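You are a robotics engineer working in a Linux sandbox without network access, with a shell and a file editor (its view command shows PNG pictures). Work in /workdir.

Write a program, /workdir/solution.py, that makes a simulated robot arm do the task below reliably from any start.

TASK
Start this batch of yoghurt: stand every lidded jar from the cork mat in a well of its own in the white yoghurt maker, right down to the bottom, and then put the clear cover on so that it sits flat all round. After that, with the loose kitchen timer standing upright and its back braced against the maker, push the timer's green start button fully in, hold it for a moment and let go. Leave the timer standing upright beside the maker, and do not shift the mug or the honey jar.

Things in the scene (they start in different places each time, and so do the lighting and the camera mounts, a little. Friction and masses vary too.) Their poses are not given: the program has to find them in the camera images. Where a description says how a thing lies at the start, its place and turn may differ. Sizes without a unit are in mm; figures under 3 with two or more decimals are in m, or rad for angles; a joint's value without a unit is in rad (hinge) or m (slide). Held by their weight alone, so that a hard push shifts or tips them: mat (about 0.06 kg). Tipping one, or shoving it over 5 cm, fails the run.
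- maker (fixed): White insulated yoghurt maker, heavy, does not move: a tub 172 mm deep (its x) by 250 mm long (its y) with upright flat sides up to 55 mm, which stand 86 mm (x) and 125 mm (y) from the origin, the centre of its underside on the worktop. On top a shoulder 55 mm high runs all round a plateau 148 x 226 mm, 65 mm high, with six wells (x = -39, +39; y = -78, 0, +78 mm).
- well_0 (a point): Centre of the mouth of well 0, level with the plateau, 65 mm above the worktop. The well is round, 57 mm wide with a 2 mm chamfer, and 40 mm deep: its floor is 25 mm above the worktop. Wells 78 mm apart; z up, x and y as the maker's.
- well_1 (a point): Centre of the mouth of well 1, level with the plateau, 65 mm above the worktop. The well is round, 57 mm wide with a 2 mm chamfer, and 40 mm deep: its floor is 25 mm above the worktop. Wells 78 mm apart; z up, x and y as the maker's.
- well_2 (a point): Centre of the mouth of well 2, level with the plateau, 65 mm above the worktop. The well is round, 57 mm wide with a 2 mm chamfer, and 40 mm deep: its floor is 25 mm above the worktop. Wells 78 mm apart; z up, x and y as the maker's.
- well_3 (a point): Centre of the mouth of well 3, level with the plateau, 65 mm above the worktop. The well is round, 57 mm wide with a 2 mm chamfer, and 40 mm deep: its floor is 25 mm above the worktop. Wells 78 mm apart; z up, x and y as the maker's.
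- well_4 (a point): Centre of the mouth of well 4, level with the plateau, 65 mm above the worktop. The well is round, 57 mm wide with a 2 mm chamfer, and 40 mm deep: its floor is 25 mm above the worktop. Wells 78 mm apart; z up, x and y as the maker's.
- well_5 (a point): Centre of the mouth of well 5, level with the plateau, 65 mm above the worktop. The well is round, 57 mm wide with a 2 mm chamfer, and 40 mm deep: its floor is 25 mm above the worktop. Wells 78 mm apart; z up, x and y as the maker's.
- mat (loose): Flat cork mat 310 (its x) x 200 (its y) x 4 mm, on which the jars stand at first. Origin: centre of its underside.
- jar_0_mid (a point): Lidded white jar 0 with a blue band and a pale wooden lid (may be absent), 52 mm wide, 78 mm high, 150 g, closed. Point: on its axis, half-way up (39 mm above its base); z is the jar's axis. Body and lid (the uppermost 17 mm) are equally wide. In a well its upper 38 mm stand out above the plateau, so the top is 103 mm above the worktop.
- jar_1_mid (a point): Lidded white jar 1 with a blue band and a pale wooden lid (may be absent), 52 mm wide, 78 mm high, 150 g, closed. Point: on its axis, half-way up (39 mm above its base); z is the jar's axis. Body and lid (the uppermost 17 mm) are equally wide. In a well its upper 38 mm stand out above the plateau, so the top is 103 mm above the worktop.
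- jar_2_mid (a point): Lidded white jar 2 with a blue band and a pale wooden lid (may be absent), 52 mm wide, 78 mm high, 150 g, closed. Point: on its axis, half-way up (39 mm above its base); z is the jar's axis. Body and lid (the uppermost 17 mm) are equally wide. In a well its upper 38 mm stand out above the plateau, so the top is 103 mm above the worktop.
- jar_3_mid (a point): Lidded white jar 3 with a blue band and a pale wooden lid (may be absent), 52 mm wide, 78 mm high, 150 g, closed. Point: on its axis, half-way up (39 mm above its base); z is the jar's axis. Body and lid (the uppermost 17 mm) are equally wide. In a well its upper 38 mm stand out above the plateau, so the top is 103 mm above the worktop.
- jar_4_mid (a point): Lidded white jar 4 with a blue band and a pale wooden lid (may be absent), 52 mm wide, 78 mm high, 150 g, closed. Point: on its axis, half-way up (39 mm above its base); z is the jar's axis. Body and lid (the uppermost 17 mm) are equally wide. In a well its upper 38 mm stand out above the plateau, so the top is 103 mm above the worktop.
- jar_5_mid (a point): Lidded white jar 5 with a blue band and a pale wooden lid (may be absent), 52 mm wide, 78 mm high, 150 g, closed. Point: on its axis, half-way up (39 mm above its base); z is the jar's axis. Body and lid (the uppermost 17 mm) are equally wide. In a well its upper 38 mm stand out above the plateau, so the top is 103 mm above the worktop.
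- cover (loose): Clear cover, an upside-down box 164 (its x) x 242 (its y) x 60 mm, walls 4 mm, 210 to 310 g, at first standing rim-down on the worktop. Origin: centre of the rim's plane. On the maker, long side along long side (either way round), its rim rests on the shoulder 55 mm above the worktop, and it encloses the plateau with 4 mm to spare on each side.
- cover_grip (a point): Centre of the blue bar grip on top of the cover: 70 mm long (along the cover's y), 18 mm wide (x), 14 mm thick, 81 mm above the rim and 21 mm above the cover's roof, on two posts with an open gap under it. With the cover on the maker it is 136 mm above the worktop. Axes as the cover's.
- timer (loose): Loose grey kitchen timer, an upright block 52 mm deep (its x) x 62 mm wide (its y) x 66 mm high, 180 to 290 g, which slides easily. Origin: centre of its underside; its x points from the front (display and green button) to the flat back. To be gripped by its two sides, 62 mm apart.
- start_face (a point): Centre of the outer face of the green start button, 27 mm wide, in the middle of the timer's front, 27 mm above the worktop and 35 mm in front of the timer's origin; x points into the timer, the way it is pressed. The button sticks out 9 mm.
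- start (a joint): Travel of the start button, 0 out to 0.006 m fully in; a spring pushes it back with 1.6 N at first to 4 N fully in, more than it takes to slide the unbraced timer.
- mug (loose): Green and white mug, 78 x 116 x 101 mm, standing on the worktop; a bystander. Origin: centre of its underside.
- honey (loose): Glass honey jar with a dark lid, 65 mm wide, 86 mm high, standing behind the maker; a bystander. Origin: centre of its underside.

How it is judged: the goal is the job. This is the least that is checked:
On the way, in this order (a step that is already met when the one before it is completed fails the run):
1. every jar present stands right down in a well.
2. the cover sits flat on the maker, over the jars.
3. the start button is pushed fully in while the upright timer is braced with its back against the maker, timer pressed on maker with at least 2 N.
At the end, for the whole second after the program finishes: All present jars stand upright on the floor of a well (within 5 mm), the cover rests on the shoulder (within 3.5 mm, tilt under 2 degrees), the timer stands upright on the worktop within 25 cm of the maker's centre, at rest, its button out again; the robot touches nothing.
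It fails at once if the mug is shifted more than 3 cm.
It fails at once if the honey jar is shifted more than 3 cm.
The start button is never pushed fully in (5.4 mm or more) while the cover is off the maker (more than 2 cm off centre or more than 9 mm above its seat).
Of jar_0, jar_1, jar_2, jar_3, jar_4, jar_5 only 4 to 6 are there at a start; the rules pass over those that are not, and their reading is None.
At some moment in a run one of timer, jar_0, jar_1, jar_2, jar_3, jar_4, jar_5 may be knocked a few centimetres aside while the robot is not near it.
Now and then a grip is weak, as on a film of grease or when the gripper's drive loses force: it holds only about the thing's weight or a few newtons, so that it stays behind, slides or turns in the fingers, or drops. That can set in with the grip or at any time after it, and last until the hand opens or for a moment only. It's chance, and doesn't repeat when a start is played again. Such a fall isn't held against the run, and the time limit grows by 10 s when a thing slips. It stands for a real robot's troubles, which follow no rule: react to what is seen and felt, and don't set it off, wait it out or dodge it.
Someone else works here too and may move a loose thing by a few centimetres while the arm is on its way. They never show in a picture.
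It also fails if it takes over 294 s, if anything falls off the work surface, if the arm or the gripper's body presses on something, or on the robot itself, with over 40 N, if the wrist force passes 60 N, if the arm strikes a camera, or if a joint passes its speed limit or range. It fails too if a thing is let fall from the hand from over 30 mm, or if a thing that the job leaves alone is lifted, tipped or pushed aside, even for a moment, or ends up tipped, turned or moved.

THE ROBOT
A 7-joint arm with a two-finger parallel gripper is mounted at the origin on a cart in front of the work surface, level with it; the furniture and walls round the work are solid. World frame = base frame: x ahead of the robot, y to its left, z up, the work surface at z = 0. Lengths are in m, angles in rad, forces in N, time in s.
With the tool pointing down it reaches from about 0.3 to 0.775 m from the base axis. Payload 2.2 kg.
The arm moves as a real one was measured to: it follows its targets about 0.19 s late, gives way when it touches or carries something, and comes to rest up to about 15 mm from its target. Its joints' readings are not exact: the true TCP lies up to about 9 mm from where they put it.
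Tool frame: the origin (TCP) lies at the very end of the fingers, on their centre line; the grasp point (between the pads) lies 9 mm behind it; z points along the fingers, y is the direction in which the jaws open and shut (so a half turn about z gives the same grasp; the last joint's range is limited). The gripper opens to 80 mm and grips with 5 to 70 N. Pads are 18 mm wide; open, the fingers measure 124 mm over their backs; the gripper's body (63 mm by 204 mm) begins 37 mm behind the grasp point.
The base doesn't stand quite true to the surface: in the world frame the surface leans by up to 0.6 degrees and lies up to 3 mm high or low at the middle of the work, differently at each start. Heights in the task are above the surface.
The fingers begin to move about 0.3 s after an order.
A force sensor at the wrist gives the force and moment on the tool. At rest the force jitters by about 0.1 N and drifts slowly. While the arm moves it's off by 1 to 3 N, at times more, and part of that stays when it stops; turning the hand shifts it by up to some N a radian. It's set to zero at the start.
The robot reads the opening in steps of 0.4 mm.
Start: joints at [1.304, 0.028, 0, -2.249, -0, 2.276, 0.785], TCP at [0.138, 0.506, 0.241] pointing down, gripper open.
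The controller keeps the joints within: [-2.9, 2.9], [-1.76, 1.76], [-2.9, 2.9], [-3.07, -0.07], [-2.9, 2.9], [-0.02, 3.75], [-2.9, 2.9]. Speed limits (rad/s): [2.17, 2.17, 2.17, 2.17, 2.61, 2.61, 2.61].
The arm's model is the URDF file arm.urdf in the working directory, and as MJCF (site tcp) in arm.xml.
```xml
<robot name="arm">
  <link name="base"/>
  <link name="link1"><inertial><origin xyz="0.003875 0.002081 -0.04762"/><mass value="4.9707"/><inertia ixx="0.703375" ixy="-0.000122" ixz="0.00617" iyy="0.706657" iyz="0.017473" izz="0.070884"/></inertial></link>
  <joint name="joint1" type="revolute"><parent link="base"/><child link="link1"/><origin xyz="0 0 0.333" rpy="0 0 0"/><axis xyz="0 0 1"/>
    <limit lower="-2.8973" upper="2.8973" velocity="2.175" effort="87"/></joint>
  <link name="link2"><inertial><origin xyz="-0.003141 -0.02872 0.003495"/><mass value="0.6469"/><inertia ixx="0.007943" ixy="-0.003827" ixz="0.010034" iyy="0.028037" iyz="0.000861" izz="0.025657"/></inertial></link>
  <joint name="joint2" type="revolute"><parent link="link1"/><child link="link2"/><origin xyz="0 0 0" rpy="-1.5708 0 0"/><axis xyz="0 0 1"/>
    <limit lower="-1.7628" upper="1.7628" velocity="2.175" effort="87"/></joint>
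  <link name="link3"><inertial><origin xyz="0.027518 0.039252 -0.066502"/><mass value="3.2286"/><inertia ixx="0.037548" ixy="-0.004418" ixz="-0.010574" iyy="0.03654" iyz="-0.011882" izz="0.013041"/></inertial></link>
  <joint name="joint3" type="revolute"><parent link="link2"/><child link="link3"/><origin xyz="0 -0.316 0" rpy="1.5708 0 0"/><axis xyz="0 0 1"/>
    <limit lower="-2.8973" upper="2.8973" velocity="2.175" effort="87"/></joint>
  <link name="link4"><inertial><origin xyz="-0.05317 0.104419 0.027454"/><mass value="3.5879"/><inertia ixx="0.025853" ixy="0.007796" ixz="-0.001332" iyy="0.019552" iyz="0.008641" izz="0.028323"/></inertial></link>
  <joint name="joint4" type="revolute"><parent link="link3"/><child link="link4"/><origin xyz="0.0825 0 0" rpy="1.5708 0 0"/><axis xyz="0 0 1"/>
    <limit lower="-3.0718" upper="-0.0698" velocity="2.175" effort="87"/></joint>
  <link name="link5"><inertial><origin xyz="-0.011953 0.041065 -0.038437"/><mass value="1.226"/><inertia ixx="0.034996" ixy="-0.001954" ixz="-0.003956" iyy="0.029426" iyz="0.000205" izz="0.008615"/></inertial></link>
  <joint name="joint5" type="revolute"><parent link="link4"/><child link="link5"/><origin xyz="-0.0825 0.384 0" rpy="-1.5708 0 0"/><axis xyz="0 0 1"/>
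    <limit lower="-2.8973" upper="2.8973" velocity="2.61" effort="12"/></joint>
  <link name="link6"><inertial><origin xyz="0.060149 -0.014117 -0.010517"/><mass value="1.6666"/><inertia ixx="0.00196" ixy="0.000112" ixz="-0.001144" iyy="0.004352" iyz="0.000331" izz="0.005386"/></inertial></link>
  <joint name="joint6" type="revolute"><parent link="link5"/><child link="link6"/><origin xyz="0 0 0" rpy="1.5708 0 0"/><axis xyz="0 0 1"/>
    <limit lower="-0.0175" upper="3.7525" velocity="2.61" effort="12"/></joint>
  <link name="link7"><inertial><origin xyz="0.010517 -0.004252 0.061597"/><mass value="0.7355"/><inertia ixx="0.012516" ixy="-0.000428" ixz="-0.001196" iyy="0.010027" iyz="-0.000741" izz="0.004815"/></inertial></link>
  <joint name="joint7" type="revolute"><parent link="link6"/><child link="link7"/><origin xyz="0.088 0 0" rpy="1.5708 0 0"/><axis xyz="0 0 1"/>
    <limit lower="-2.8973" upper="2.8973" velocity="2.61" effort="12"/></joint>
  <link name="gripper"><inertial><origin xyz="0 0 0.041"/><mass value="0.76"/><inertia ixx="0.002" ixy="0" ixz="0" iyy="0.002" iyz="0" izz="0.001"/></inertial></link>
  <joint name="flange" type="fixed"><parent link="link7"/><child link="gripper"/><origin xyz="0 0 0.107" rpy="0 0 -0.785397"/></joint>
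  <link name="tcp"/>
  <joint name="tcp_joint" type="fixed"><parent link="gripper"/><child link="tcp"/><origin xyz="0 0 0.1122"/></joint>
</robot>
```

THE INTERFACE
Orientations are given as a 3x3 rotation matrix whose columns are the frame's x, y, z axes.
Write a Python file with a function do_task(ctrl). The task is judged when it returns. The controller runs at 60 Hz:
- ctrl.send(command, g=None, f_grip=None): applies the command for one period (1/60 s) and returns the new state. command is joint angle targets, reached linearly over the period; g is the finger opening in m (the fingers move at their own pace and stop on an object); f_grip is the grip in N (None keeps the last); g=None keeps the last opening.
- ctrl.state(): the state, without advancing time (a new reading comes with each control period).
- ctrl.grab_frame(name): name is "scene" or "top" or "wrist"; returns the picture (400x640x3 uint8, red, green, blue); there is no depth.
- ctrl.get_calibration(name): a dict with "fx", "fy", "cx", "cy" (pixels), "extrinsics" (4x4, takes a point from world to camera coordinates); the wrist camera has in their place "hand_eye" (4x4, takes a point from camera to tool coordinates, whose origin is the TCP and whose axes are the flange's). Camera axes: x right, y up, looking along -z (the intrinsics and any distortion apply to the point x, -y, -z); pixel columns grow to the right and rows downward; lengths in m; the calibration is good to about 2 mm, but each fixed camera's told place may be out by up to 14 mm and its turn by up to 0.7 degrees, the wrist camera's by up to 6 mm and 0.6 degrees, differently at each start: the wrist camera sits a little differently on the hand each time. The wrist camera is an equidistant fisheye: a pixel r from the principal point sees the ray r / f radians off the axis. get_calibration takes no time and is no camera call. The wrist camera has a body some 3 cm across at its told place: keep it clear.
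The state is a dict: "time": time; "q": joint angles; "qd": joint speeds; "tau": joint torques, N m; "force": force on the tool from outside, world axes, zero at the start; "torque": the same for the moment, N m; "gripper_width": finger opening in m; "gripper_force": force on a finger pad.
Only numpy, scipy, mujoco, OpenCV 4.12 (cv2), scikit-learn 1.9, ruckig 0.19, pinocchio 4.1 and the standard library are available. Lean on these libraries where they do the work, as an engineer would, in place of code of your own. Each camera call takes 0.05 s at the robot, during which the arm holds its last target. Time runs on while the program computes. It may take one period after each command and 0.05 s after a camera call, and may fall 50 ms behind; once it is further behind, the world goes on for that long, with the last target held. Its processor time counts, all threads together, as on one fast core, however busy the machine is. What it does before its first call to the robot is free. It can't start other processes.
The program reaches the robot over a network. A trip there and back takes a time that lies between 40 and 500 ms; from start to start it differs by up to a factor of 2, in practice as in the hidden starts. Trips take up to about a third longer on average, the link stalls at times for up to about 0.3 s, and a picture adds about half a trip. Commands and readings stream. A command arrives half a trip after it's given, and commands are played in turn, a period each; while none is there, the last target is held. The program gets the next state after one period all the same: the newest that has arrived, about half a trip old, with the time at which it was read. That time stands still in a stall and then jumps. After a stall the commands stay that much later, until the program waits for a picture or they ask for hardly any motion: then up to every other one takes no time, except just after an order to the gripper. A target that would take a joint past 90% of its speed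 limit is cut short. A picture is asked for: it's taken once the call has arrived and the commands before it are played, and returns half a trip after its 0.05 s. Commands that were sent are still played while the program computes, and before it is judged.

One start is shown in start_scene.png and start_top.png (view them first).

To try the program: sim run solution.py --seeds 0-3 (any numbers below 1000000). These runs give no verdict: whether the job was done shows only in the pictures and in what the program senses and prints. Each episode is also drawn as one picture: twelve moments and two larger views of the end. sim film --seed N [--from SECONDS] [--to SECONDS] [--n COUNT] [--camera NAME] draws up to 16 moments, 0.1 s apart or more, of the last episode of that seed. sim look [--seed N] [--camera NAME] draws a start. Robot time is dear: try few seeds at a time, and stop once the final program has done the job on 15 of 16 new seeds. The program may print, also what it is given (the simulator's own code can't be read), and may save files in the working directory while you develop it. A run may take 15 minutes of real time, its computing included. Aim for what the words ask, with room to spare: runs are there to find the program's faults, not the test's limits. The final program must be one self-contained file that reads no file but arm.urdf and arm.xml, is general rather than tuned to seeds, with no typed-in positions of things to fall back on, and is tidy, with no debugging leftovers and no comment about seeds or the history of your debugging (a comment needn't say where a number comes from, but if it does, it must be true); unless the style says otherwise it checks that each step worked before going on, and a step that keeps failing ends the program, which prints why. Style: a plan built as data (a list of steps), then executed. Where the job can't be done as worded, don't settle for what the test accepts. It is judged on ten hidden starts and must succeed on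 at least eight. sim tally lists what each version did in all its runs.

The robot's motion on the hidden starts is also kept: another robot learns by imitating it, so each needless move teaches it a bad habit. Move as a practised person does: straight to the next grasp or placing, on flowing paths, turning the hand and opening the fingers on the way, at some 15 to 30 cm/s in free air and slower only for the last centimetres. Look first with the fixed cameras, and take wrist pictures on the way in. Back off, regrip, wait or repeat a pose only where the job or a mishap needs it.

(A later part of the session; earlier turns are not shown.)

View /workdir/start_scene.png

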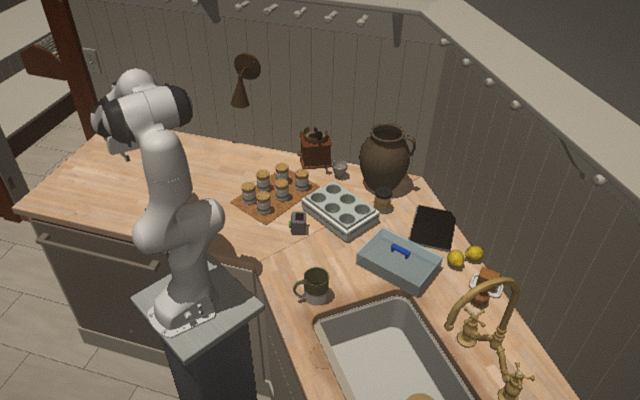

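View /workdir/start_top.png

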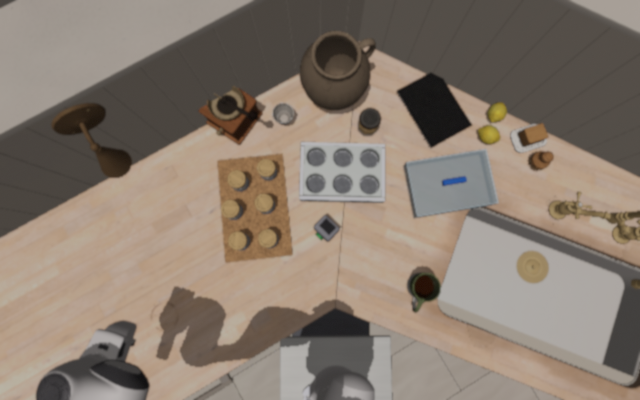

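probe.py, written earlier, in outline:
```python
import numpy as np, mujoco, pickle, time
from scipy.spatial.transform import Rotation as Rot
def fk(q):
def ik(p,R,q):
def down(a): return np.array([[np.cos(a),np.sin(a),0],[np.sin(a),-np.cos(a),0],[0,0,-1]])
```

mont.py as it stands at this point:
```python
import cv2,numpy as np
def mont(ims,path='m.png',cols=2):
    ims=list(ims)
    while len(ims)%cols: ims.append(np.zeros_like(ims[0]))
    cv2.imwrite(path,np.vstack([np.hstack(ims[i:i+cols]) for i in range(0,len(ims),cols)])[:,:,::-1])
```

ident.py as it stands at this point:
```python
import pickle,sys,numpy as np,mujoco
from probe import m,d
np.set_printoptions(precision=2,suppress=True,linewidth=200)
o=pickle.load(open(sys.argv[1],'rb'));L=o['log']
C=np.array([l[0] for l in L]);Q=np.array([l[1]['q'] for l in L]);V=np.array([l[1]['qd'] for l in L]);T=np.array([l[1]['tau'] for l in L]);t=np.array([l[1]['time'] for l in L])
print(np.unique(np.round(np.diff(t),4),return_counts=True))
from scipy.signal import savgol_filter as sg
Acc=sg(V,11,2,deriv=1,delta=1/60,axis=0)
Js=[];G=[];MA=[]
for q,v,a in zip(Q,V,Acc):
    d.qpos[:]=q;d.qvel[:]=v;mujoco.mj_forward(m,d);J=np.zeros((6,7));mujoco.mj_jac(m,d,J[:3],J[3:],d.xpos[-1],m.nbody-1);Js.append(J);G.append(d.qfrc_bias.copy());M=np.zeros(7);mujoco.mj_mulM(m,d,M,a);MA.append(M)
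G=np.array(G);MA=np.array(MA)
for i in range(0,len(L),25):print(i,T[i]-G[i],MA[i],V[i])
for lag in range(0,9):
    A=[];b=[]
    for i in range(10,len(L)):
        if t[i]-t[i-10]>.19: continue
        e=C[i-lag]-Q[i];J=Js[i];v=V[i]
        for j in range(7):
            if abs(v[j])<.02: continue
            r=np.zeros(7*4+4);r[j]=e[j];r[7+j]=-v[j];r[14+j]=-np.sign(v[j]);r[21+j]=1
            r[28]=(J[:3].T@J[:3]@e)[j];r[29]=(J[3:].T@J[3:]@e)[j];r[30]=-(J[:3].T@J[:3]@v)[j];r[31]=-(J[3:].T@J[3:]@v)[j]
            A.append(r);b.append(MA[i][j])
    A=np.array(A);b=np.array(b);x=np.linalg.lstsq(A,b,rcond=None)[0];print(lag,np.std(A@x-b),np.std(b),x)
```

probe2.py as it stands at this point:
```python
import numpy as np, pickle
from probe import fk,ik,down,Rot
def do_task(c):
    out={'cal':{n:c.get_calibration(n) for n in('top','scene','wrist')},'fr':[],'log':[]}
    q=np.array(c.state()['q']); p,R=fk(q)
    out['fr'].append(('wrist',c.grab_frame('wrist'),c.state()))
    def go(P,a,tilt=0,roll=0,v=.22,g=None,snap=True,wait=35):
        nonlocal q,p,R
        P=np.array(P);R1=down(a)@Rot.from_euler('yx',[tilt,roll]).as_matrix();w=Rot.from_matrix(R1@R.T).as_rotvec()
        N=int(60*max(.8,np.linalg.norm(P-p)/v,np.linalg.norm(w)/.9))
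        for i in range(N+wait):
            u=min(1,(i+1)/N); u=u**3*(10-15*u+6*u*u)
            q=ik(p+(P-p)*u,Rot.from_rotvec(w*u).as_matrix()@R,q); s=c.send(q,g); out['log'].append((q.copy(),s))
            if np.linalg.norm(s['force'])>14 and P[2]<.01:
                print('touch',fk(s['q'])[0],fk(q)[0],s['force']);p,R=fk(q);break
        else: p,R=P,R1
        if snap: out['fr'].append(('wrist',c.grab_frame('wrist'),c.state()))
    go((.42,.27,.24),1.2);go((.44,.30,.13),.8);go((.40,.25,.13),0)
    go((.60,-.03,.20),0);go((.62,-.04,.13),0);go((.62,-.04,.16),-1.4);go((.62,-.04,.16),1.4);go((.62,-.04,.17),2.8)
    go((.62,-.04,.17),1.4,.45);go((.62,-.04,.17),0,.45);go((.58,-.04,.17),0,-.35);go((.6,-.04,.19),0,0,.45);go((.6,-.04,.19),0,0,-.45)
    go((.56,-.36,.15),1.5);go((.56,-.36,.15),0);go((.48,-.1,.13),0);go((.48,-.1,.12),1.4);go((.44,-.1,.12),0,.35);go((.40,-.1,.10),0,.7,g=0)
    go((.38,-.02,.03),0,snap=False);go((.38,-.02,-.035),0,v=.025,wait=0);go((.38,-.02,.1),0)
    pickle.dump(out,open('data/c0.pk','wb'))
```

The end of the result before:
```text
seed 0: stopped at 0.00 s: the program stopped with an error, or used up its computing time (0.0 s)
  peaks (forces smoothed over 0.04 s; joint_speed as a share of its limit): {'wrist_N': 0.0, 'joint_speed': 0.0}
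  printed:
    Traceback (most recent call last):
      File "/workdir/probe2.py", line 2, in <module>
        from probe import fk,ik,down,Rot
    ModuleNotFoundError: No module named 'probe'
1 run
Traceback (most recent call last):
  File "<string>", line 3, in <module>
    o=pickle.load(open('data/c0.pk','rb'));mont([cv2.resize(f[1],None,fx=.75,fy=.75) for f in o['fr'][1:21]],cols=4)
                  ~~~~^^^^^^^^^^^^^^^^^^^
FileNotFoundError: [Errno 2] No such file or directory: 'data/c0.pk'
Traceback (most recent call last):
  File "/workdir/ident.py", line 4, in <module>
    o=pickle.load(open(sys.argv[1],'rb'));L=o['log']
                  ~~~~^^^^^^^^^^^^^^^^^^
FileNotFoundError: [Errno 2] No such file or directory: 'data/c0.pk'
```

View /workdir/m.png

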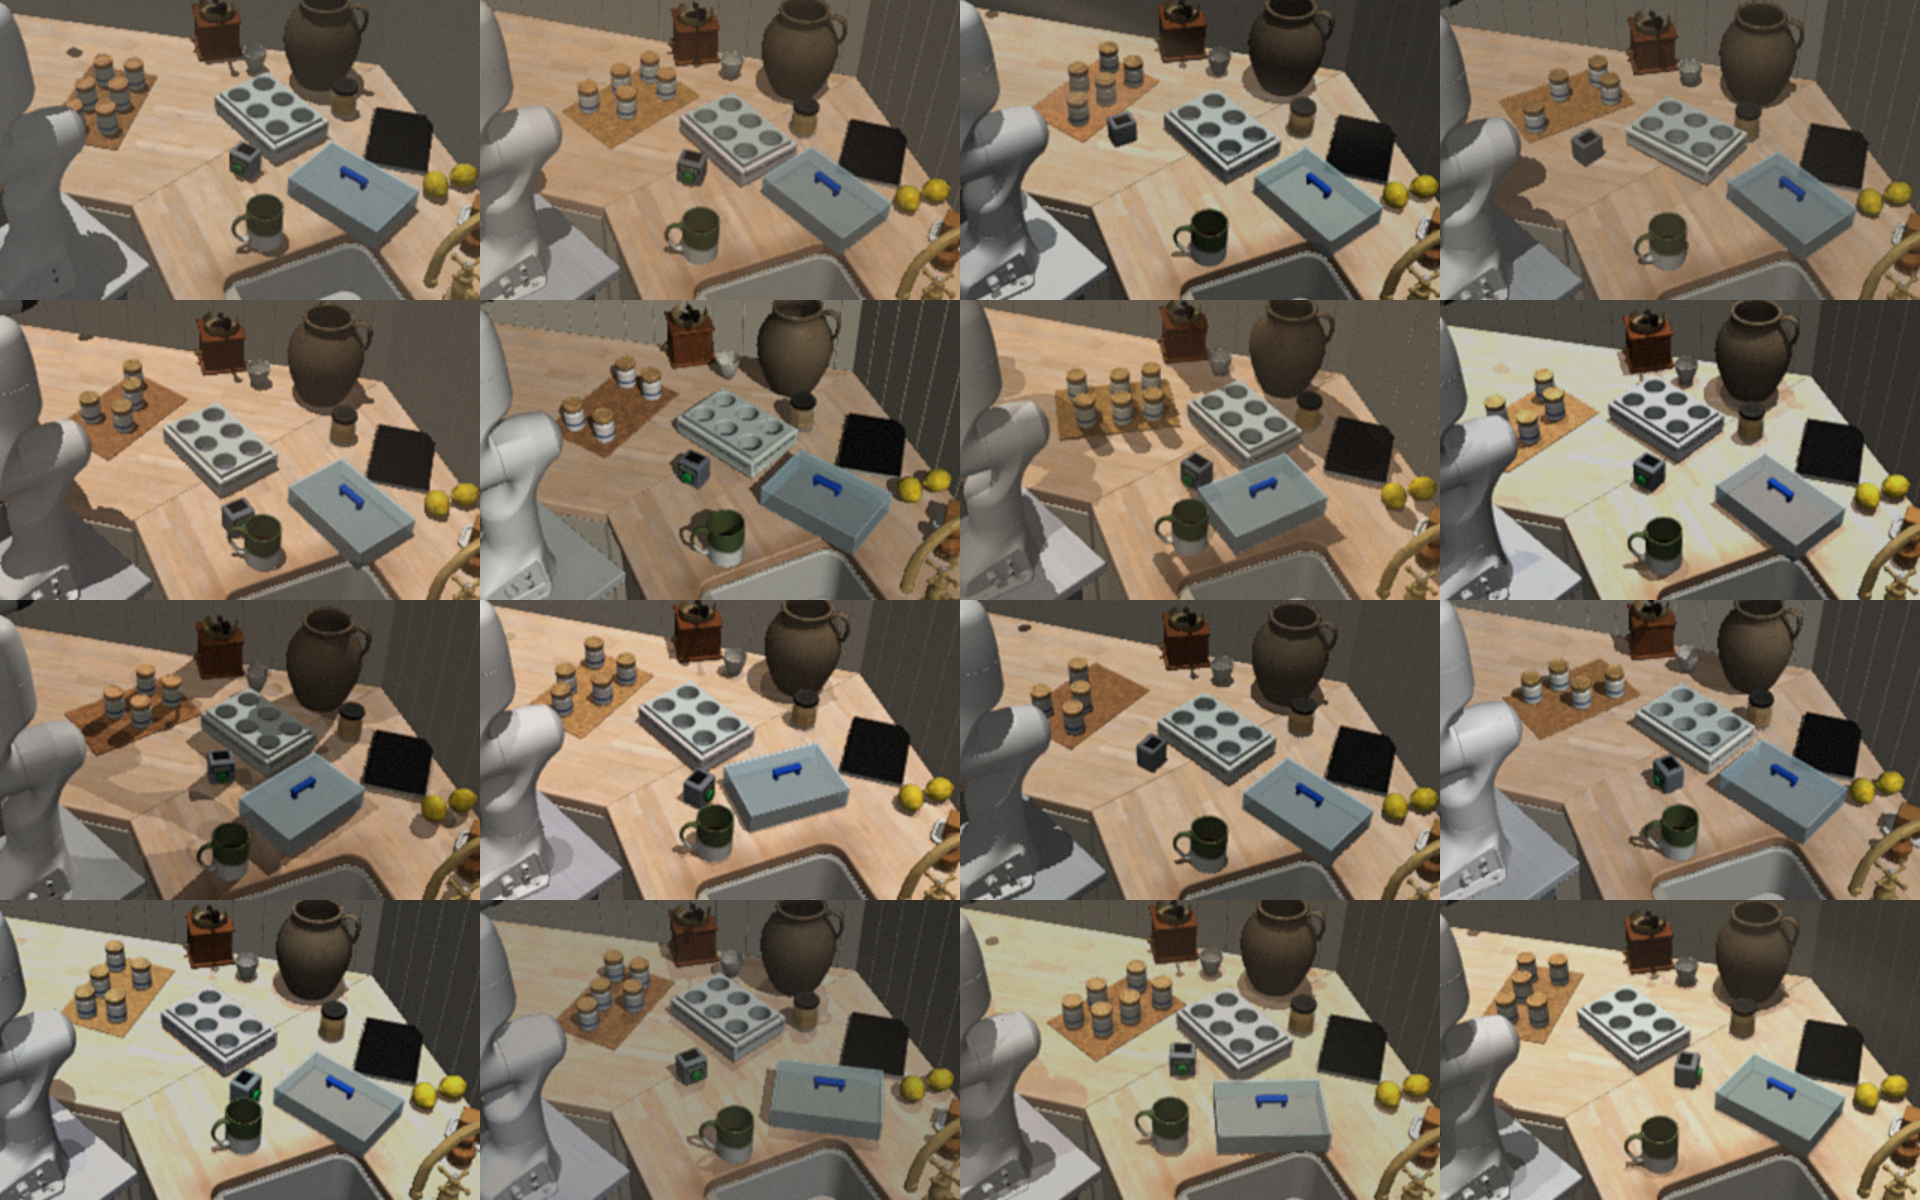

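```bash
cd /workdir; (sed '/^def do_task/,$d' probe.py; sed '/^from probe/d' probe2.py) > probe3.py; sim run probe3.py --seeds 0;python -c "
import pickle;from mont import *
o=pickle.load(open('data/c0.pk','rb'));mont([cv2.resize(f[1],None,fx=.75,fy=.75) for f in o['fr'][1:21]],cols=4)"; python ident.py data/c0.pk | tail -18
```

View /workdir/m.png

```text
seed 0: ran (46.15 s)
  peaks (forces smoothed over 0.04 s; joint_speed as a share of its limit): {'wrist_N': 21.55, 'joint_speed': 0.94}
  printed:
    touch [ 0.37450346 -0.01719669  0.00560193] [ 0.38       -0.02       -0.00870631] [-2.423483   -0.10512929 14.42081772]
seed 0 drawn, picture: /workdir/pics/film_35_0.png
1 run
2275 [ 1.58  1.21  0.99  1.01 -1.44  0.15  0.73] [ 1.17  1.3   0.78 -0.21 -0.84 -0.31  0.34] [ 0.72  0.34 -0.    0.28 -1.11  0.82  1.7 ]
2300 [-1.28 -0.82 -1.08 -0.24 -0.6  -0.22  0.3 ] [-0.24 -0.68 -0.14  0.09  0.    0.04 -0.01] [-0.07  0.07 -0.   -0.14 -2.34 -0.    2.27]
2325 [-1.15 -0.1  -0.79 -0.23 -0.66 -0.62  0.23] [-0.03  0.07 -0.02 -0.06  0.01 -0.01  0.  ] [-0.05  0.03 -0.   -0.19 -2.35 -0.16  2.29]
2350 [-1.37 -0.71 -0.86  0.74 -0.47 -0.55  0.23] [-0.47 -0.61 -0.45  1.03  0.4   0.14 -0.15] [-0.    0.   -0.   -0.06 -0.14 -0.    0.18]
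2375 [-1.01  0.28 -0.57  0.39 -0.78  0.07  0.36] [ 0.01  0.24  0.   -0.1  -0.   -0.02 -0.  ] [-0.    0.04 -0.    0.   -0.    0.    0.  ]
2400 [-1.05  0.3  -0.61  0.73 -0.73  0.77  0.26] [-0.    0.28 -0.01 -0.08  0.   -0.01  0.  ] [-0.    0.15 -0.    0.04 -0.    0.1  -0.  ]
2425 [-1.09  3.   -0.63  0.48 -0.77  0.75  0.33] [ 0.01 -0.03  0.01  0.03 -0.    0.   -0.  ] [ 0.  0. -0.  0. -0. -0. -0.]
2450 [-0.99 -6.21 -0.53  1.72 -0.75 -0.59  0.27] [ 0.04 -3.43  0.04  1.19  0.01  0.2  -0.  ] [-0.   -0.41 -0.   -0.   -0.   -0.46  0.  ]
2475 [-1.14  0.03 -0.64 -0.69 -0.82 -0.78  0.21] [-0.01  1.82 -0.01 -0.45 -0.01 -0.05  0.  ] [ 0.   -0.22  0.   -0.08 -0.   -0.12  0.  ]
0 0.5989785657420785 0.8780253240201591 [13.47 14.41 -1.38  3.86  0.31  1.75  0.22  2.07  2.52 22.92  0.98  0.17  0.49  0.15  0.11  0.5  -1.55  0.01  0.03  0.05  0.03  0.39  0.27 -0.   -0.04  0.01 -0.02 -0.01 50.39  0.59 15.12  0.02]
1 0.6040632054988708 0.8780253240201591 [13.8  15.41  5.86  4.03  0.29  1.82  0.2   2.13  2.75 24.82  1.03  0.16  0.47  0.15  0.09  0.51 -1.56  0.01  0.02  0.06  0.03  0.38  0.29 -0.02 -0.05  0.01 -0.02 -0.01 53.4   0.81 14.85  0.07]
2 0.6117794931386149 0.8780253240201591 [13.93 16.5  13.22  4.21  0.26  1.87  0.17  2.16  2.98 26.79  1.08  0.15  0.44  0.14  0.07  0.53 -1.57  0.01  0.02  0.06  0.03  0.38  0.31 -0.04 -0.05  0.01 -0.02 -0.01 56.67  1.06 14.52  0.11]
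3 0.6224457179938551 0.8780253240201591 [13.77 17.66 20.07  4.36  0.23  1.9   0.13  2.12  3.2  28.78  1.12  0.13  0.41  0.13  0.05  0.55 -1.59  0.01  0.01  0.07  0.03  0.37  0.33 -0.06 -0.06  0.01 -0.02 -0.01 60.26  1.33 14.15  0.16]
4 0.6362495040073682 0.8780253240201591 [13.18 18.84 25.65  4.48  0.19  1.89  0.1   1.99  3.4  30.74  1.15  0.11  0.37  0.12  0.03  0.56 -1.61  0.02  0.01  0.08  0.03  0.36  0.36 -0.08 -0.07  0.01 -0.02 -0.01 64.23  1.59 13.79  0.2 ]
5 0.6531756174509009 0.8780253240201591 [12.03 19.95 29.06  4.55  0.14  1.81  0.06  1.74  3.55 32.63  1.14  0.09  0.31  0.11 -0.    0.58 -1.63  0.02  0.    0.08  0.03  0.34  0.38 -0.09 -0.09  0.02 -0.02 -0.01 68.63  1.83 13.47  0.23]
6 0.6729324837520625 0.8780253240201591 [10.2  20.86 29.47  4.55  0.09  1.62  0.02  1.36  3.61 34.43  1.11  0.07  0.25  0.1  -0.03  0.58 -1.67  0.02 -0.    0.08  0.03  0.32  0.41 -0.1  -0.1   0.02 -0.02 -0.   73.45  2.03 13.23  0.24]
7 0.6949036208628876 0.8780253240201591 [ 7.62 21.39 26.3   4.46  0.04  1.31 -0.01  0.87  3.56 36.14  1.04  0.05  0.17  0.09 -0.06  0.59 -1.73  0.02 -0.    0.08  0.03  0.29  0.43 -0.11 -0.12  0.02 -0.03 -0.   78.58  2.16 13.06  0.24]
8 0.7182330346592294 0.8780253240201591 [ 4.38 21.32 19.55  4.23 -0.02  0.89 -0.04  0.29  3.34 37.79  0.92  0.03  0.1   0.09 -0.09  0.58 -1.82  0.03 -0.01  0.07  0.03  0.26  0.44 -0.11 -0.14  0.02 -0.03 -0.   83.71  2.21 12.93  0.21]
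```

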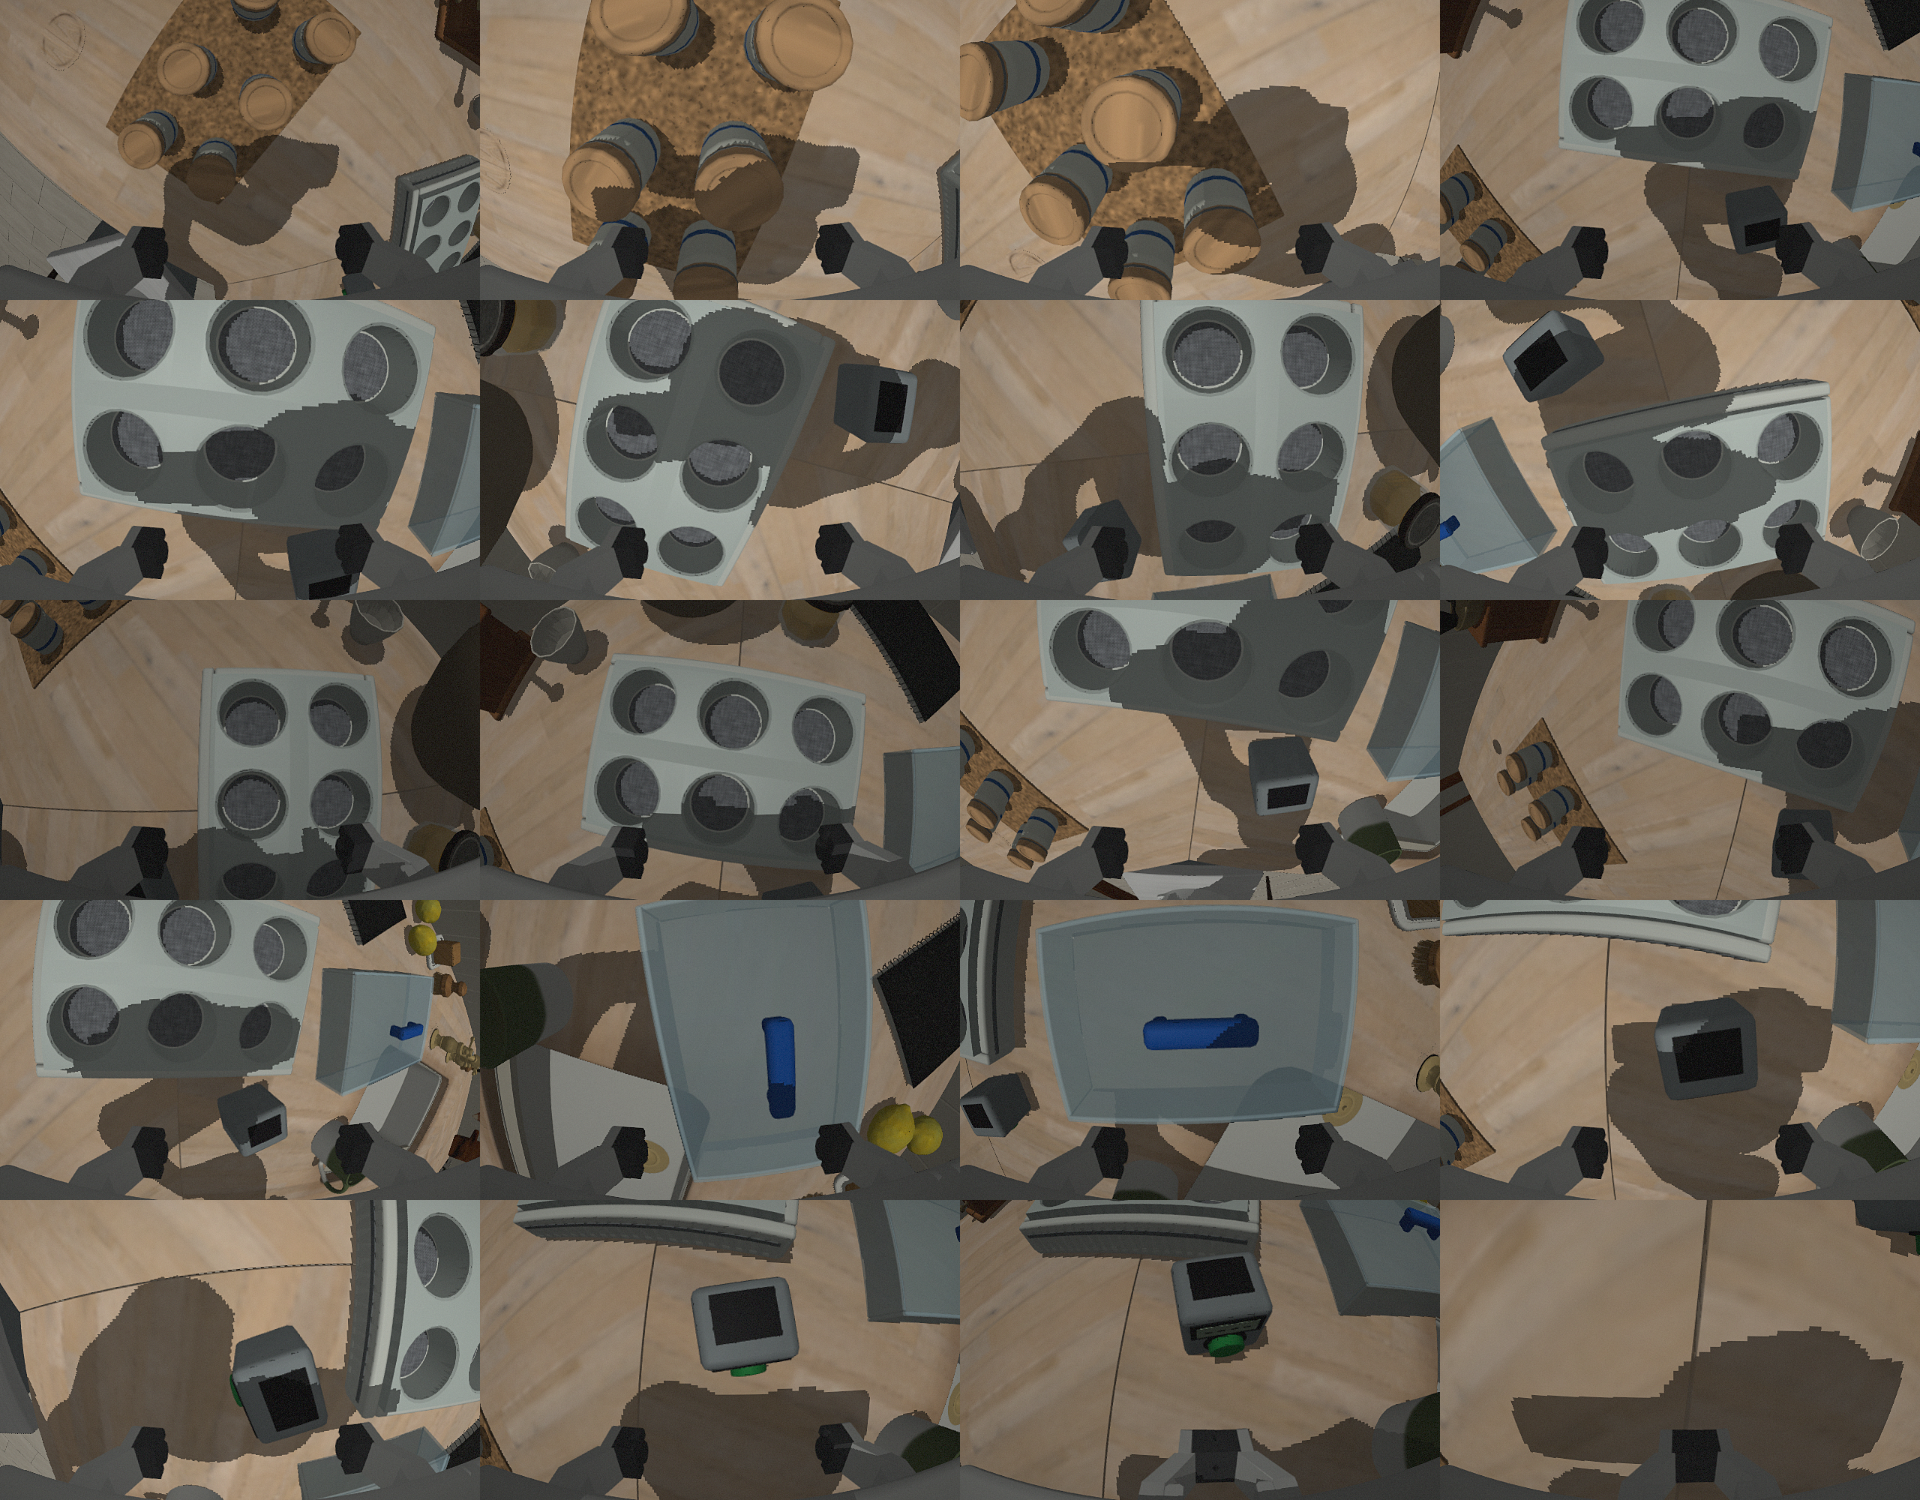

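```bash
cd /workdir; cat > core.py <<'E'
import cv2
import mujoco
import numpy as np
from scipy.spatial.transform import Rotation

cv2.setNumThreads(1)
MM = 1e-3
UP = np.array([0.0, 0.0, 1.0])

def rot_z(angle):
    c, s = np.cos(angle), np.sin(angle)
    return np.array([[c, -s, 0], [s, c, 0], [0, 0, 1]])

def frame(rotation, origin):
    out = np.eye(4)
    out[:3, :3], out[:3, 3] = rotation, origin
    return out

class View:
    def __init__(self, image, calibration, camera_pose, fisheye):
        self.focal = np.array([calibration["fx"], calibration["fy"]])
        self.centre = np.array([calibration["cx"], calibration["cy"]])
        self.axes, self.eye = camera_pose[:3, :3] * [1, -1, -1], camera_pose[:3, 3].copy()
        self.fisheye = fisheye
        self.image=image
        self.rgb = cv2.GaussianBlur(image.astype(np.float32), (0, 0), 0.8)
        red, green, blue = cv2.split(np.log(self.rgb + 12))
        self.light = (red + green + blue) / 3
        self.warm = red - blue
        self.green = green - (red + blue) / 2

    def project(self, points):
        local = (points - self.eye) @ self.axes
        if self.fisheye:
            radius = np.hypot(local[..., 0], local[..., 1]) + 1e-12
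            scale = np.arctan2(radius, local[..., 2]) / radius
        else:
            scale = 1 / local[..., 2]
        return local[..., :2] * scale[..., None] * self.focal + self.centre

    def locate(self, pixels, height):
        xy = (np.asarray(pixels, float) - self.centre) / self.focal
        if self.fisheye:
            angle = np.linalg.norm(xy, axis=-1, keepdims=True) + 1e-12
            xy = xy * np.tan(angle) / angle
        ray = np.concatenate([xy, np.ones_like(xy[..., :1])], -1) @ self.axes.T
        return self.eye + ray * (height - self.eye[2]) / ray[..., 2:]

def sample(channel, pixels):
    return cv2.remap(channel, pixels.astype(np.float32), None, cv2.INTER_LINEAR, borderMode=cv2.BORDER_REPLICATE)

def arc(radius, height, angles):
    c,s=np.cos(angles),np.sin(angles)
    return np.c_[radius*c,radius*s,np.full(len(c),height)], np.c_[-s,c,0*c]
E
cat > calib.py <<'E'
from core import *
import pickle
from probe import fk
from mont import mont
from scipy.optimize import least_squares
np.set_printoptions(precision=2,suppress=True,linewidth=200)
o=pickle.load(open('data/c0.pk','rb'));cal=o['cal']['wrist'];HE=cal['hand_eye']
W=np.array([[x,y,0] for x in(-.039,.039) for y in(-.078,0,.078)])
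def campose(q,x):
    p,R=fk(q+np.r_[0,x[12:17],0]); return frame(R,p)@frame(Rotation.from_rotvec(x[3:6]).as_matrix()@HE[:3,:3],HE[:3,3]+x[:3])
def setpose(v,T): v.axes,v.eye=T[:3,:3]*[1,-1,-1],T[:3,3]
ang=np.arange(48)*2*np.pi/48
def model(x):
    P=[];T=[]
    for w in W:
        for r,z in((.0305+x[17],.065),(.0285+x[17],.063)):
            p,t=arc(r,z,ang);P.append(p+w);T.append(t)
    R=Rotation.from_rotvec(x[9:12]).as_matrix();return np.vstack(P)@R.T+x[6:9],np.vstack(T)@R.T
def edges(v,P,T,sig,ch):
    px=v.project(P);t=v.project(P+T*1e-4)-px;t/=np.linalg.norm(t,axis=1)[:,None];n=np.c_[t[:,1],-t[:,0]]
    S=int(3*sig+2);s=np.arange(-S,S+1)
    prof=sum(sample(ch,px[:,None]+n[:,None]*s[:,None]+k*t[:,None]) for k in(-2,0,2))/3
    g=np.abs(prof[:,2:]-prof[:,:-2]);m=g[:,1:-1];pk=(m>=g[:,2:])&(m>g[:,:-2])&(m>.06)
    w=pk*np.minimum(m,.2)*np.exp(-.5*(s[2:-2]/sig)**2);k=w.argmax(1);i=np.arange(len(k))
    a,b,c=g[i,k],g[i,k+1],g[i,k+2];off=s[2:-2][k]+.5*(a-c)/np.minimum(a-2*b+c,-1e-6)
    ok=(w.max(1)>0)&(px[:,0]>5)&(px[:,0]<635)&(px[:,1]>5)&(px[:,1]<295)
    return px+n*off[:,None],n,ok
if __name__=='__main__':
    F=o['fr'][4:14];V=[View(f[1],cal,np.eye(4),True) for f in F]
    x=np.zeros(18);v=V[0];setpose(v,campose(F[0][2]['q'],x))
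    c=v.locate(np.array([[1612-1440,25],[1700-1440,35],[1788-1440,47],[1602-1440,103],[1688-1440,115],[1770-1440,124]])/.75,.065);print(c*1000)
    x[6:8]=c.mean(0)[:2];x[11]=-.12
    pri=np.r_[[.004]*3,[.007]*3,[1]*3,.01,.01,1,[.005]*5,.001]
    for sig in(12,8,6,4,4,3,3,2,2,1.5,1.5,1):
        P,T=model(x);E=[]
        for v,f in zip(V,F): setpose(v,campose(f[2]['q'],x));E.append(edges(v,P,T,sig,v.light))
        def res(x,split=False):
            P,_=model(x);r=[]
            for v,f,(e,n,ok) in zip(V,F,E): setpose(v,campose(f[2]['q'],x));r.append(((v.project(P)-e)*n).sum(1)[ok])
            return r if split else np.r_[np.concatenate(r),3*x/pri]
        x=least_squares(res,x,loss='cauchy',f_scale=sig/2,x_scale=.001).x
        print(sig,x*1000,np.median(np.abs(res(x))))
    np.save('x0.npy',x)
    for v,f,(e,n,ok) in zip(V,F,E):
        setpose(v,campose(f[2]['q'],x));P,_=model(x)
        r=least_squares(lambda d:((v.project(P+d)-e)*n).sum(1)[ok],np.zeros(3),loss='cauchy',f_scale=.5,x_scale=.001);print(ok.sum(),r.x*1000,np.median(abs(r.fun)))
    ims=[]
    for v in V[:6]:
        im=cv2.resize(v.image,None,fx=1.5,fy=1.5)
        for p in v.project(P): cv2.circle(im,tuple(((p+.5)*1.5-.5).round().astype(int)),1,(255,0,0),-1)
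        ims.append(im)
    mont(ims)
E
python calib.py
```

View /workdir/m.png

```text
[[ 708.29   28.82   65.  ]
 [ 695.75  -47.32   65.  ]
 [ 689.38 -128.16   65.  ]
 [ 638.44   41.3    65.  ]
 [ 625.02  -36.22   65.  ]
 [ 616.6  -113.18   65.  ]]
12 [   0.45   -2.63    2.27  -10.94    5.93   17.86  664.07  -37.62    7.96    4.44  -26.75 -178.88   -1.16    1.46    2.61   20.17   -6.02   -1.91] 2.6964766022433797
8 [   1.48   -3.43    2.34   -6.41    6.07    4.02  660.43  -37.06    4.35    1.36   -6.35 -170.63    2.99    0.53   -1.2    17.45   -6.09   -1.46] 1.8865211255205327
6 [   2.18   -3.95    2.24   -8.07    4.33    3.97  660.26  -36.2     5.87    0.96    2.61 -173.58    1.75    0.99   -0.83   18.84   -7.41   -1.07] 1.3647705709920372
4 [   2.93   -4.      1.93   -7.79    2.21    4.96  660.26  -36.55    5.98    1.61    1.89 -175.83    2.3     0.32   -0.72   19.2    -7.78   -0.76] 0.8412454096154695
4 [   3.09   -4.09    1.77   -7.96    1.88    5.05  660.34  -36.62    5.91    2.45    1.33 -176.18    2.81    0.21   -0.36   19.35   -7.92   -0.65] 0.726833515497047
3 [   3.21   -4.18    1.54   -7.97    1.57    3.99  658.66  -37.14    1.99    2.93    4.28 -175.39    9.32   -0.34   -0.05   18.41   -7.57   -0.48] 0.43266928899241763
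3 [   3.29   -4.26    1.53   -8.43    1.3     4.13  658.84  -37.46    2.57    3.4     3.22 -176.02    8.21   -0.72   -0.34   18.48   -7.63   -0.44] 0.34574148296914203
2 [   3.14   -4.26    1.36   -8.43    2.21    4.08  659.1   -37.01    3.26    4.83    1.12 -175.13    6.87   -0.     -0.7    18.21   -7.89   -0.34] 0.22178421595026643
2 [   3.14   -4.25    1.35   -8.33    2.22    4.03  659.11  -37.06    3.32    4.75    1.07 -175.14    6.8    -0.06   -0.7    18.17   -7.93   -0.34] 0.20458467683672082
1.5 [   3.13   -4.24    1.33   -8.31    2.3     3.97  658.93  -36.9     2.69    5.06    1.45 -174.8     7.83    0.16   -0.51   18.09   -7.87   -0.32] 0.18146775926964182
1.5 [   3.12   -4.24    1.32   -8.29    2.34    3.97  658.93  -36.85    2.64    5.16    1.45 -174.72    7.92    0.22   -0.47   18.09   -7.88   -0.32] 0.17968308541955957
1 [   3.11   -4.22    1.32   -8.23    2.42    4.05  658.87  -36.61    2.33    5.54    1.46 -174.48    8.35    0.55   -0.42   18.1    -7.83   -0.29] 0.1660066757948041
407 [ 0.05 -0.03 -0.02] 0.15667801596946945
386 [-0.02 -0.02 -0.06] 0.16616651498502222
320 [ 0.02  0.   -0.  ] 0.14535398362929175
349 [-0.    0.03  0.03] 0.17640551298862914
215 [0.04 0.02 0.05] 0.24194998611686586
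319 [-0.03  0.02 -0.05] 0.12491040428841653
463 [ 0.03  0.   -0.1 ] 0.13866506040981638
153 [0.09 0.01 0.23] 0.1734752161581869
429 [-0.03 -0.02  0.03] 0.16037379221854584
375 [-0.03 -0.01 -0.02] 0.17648695386817806
```

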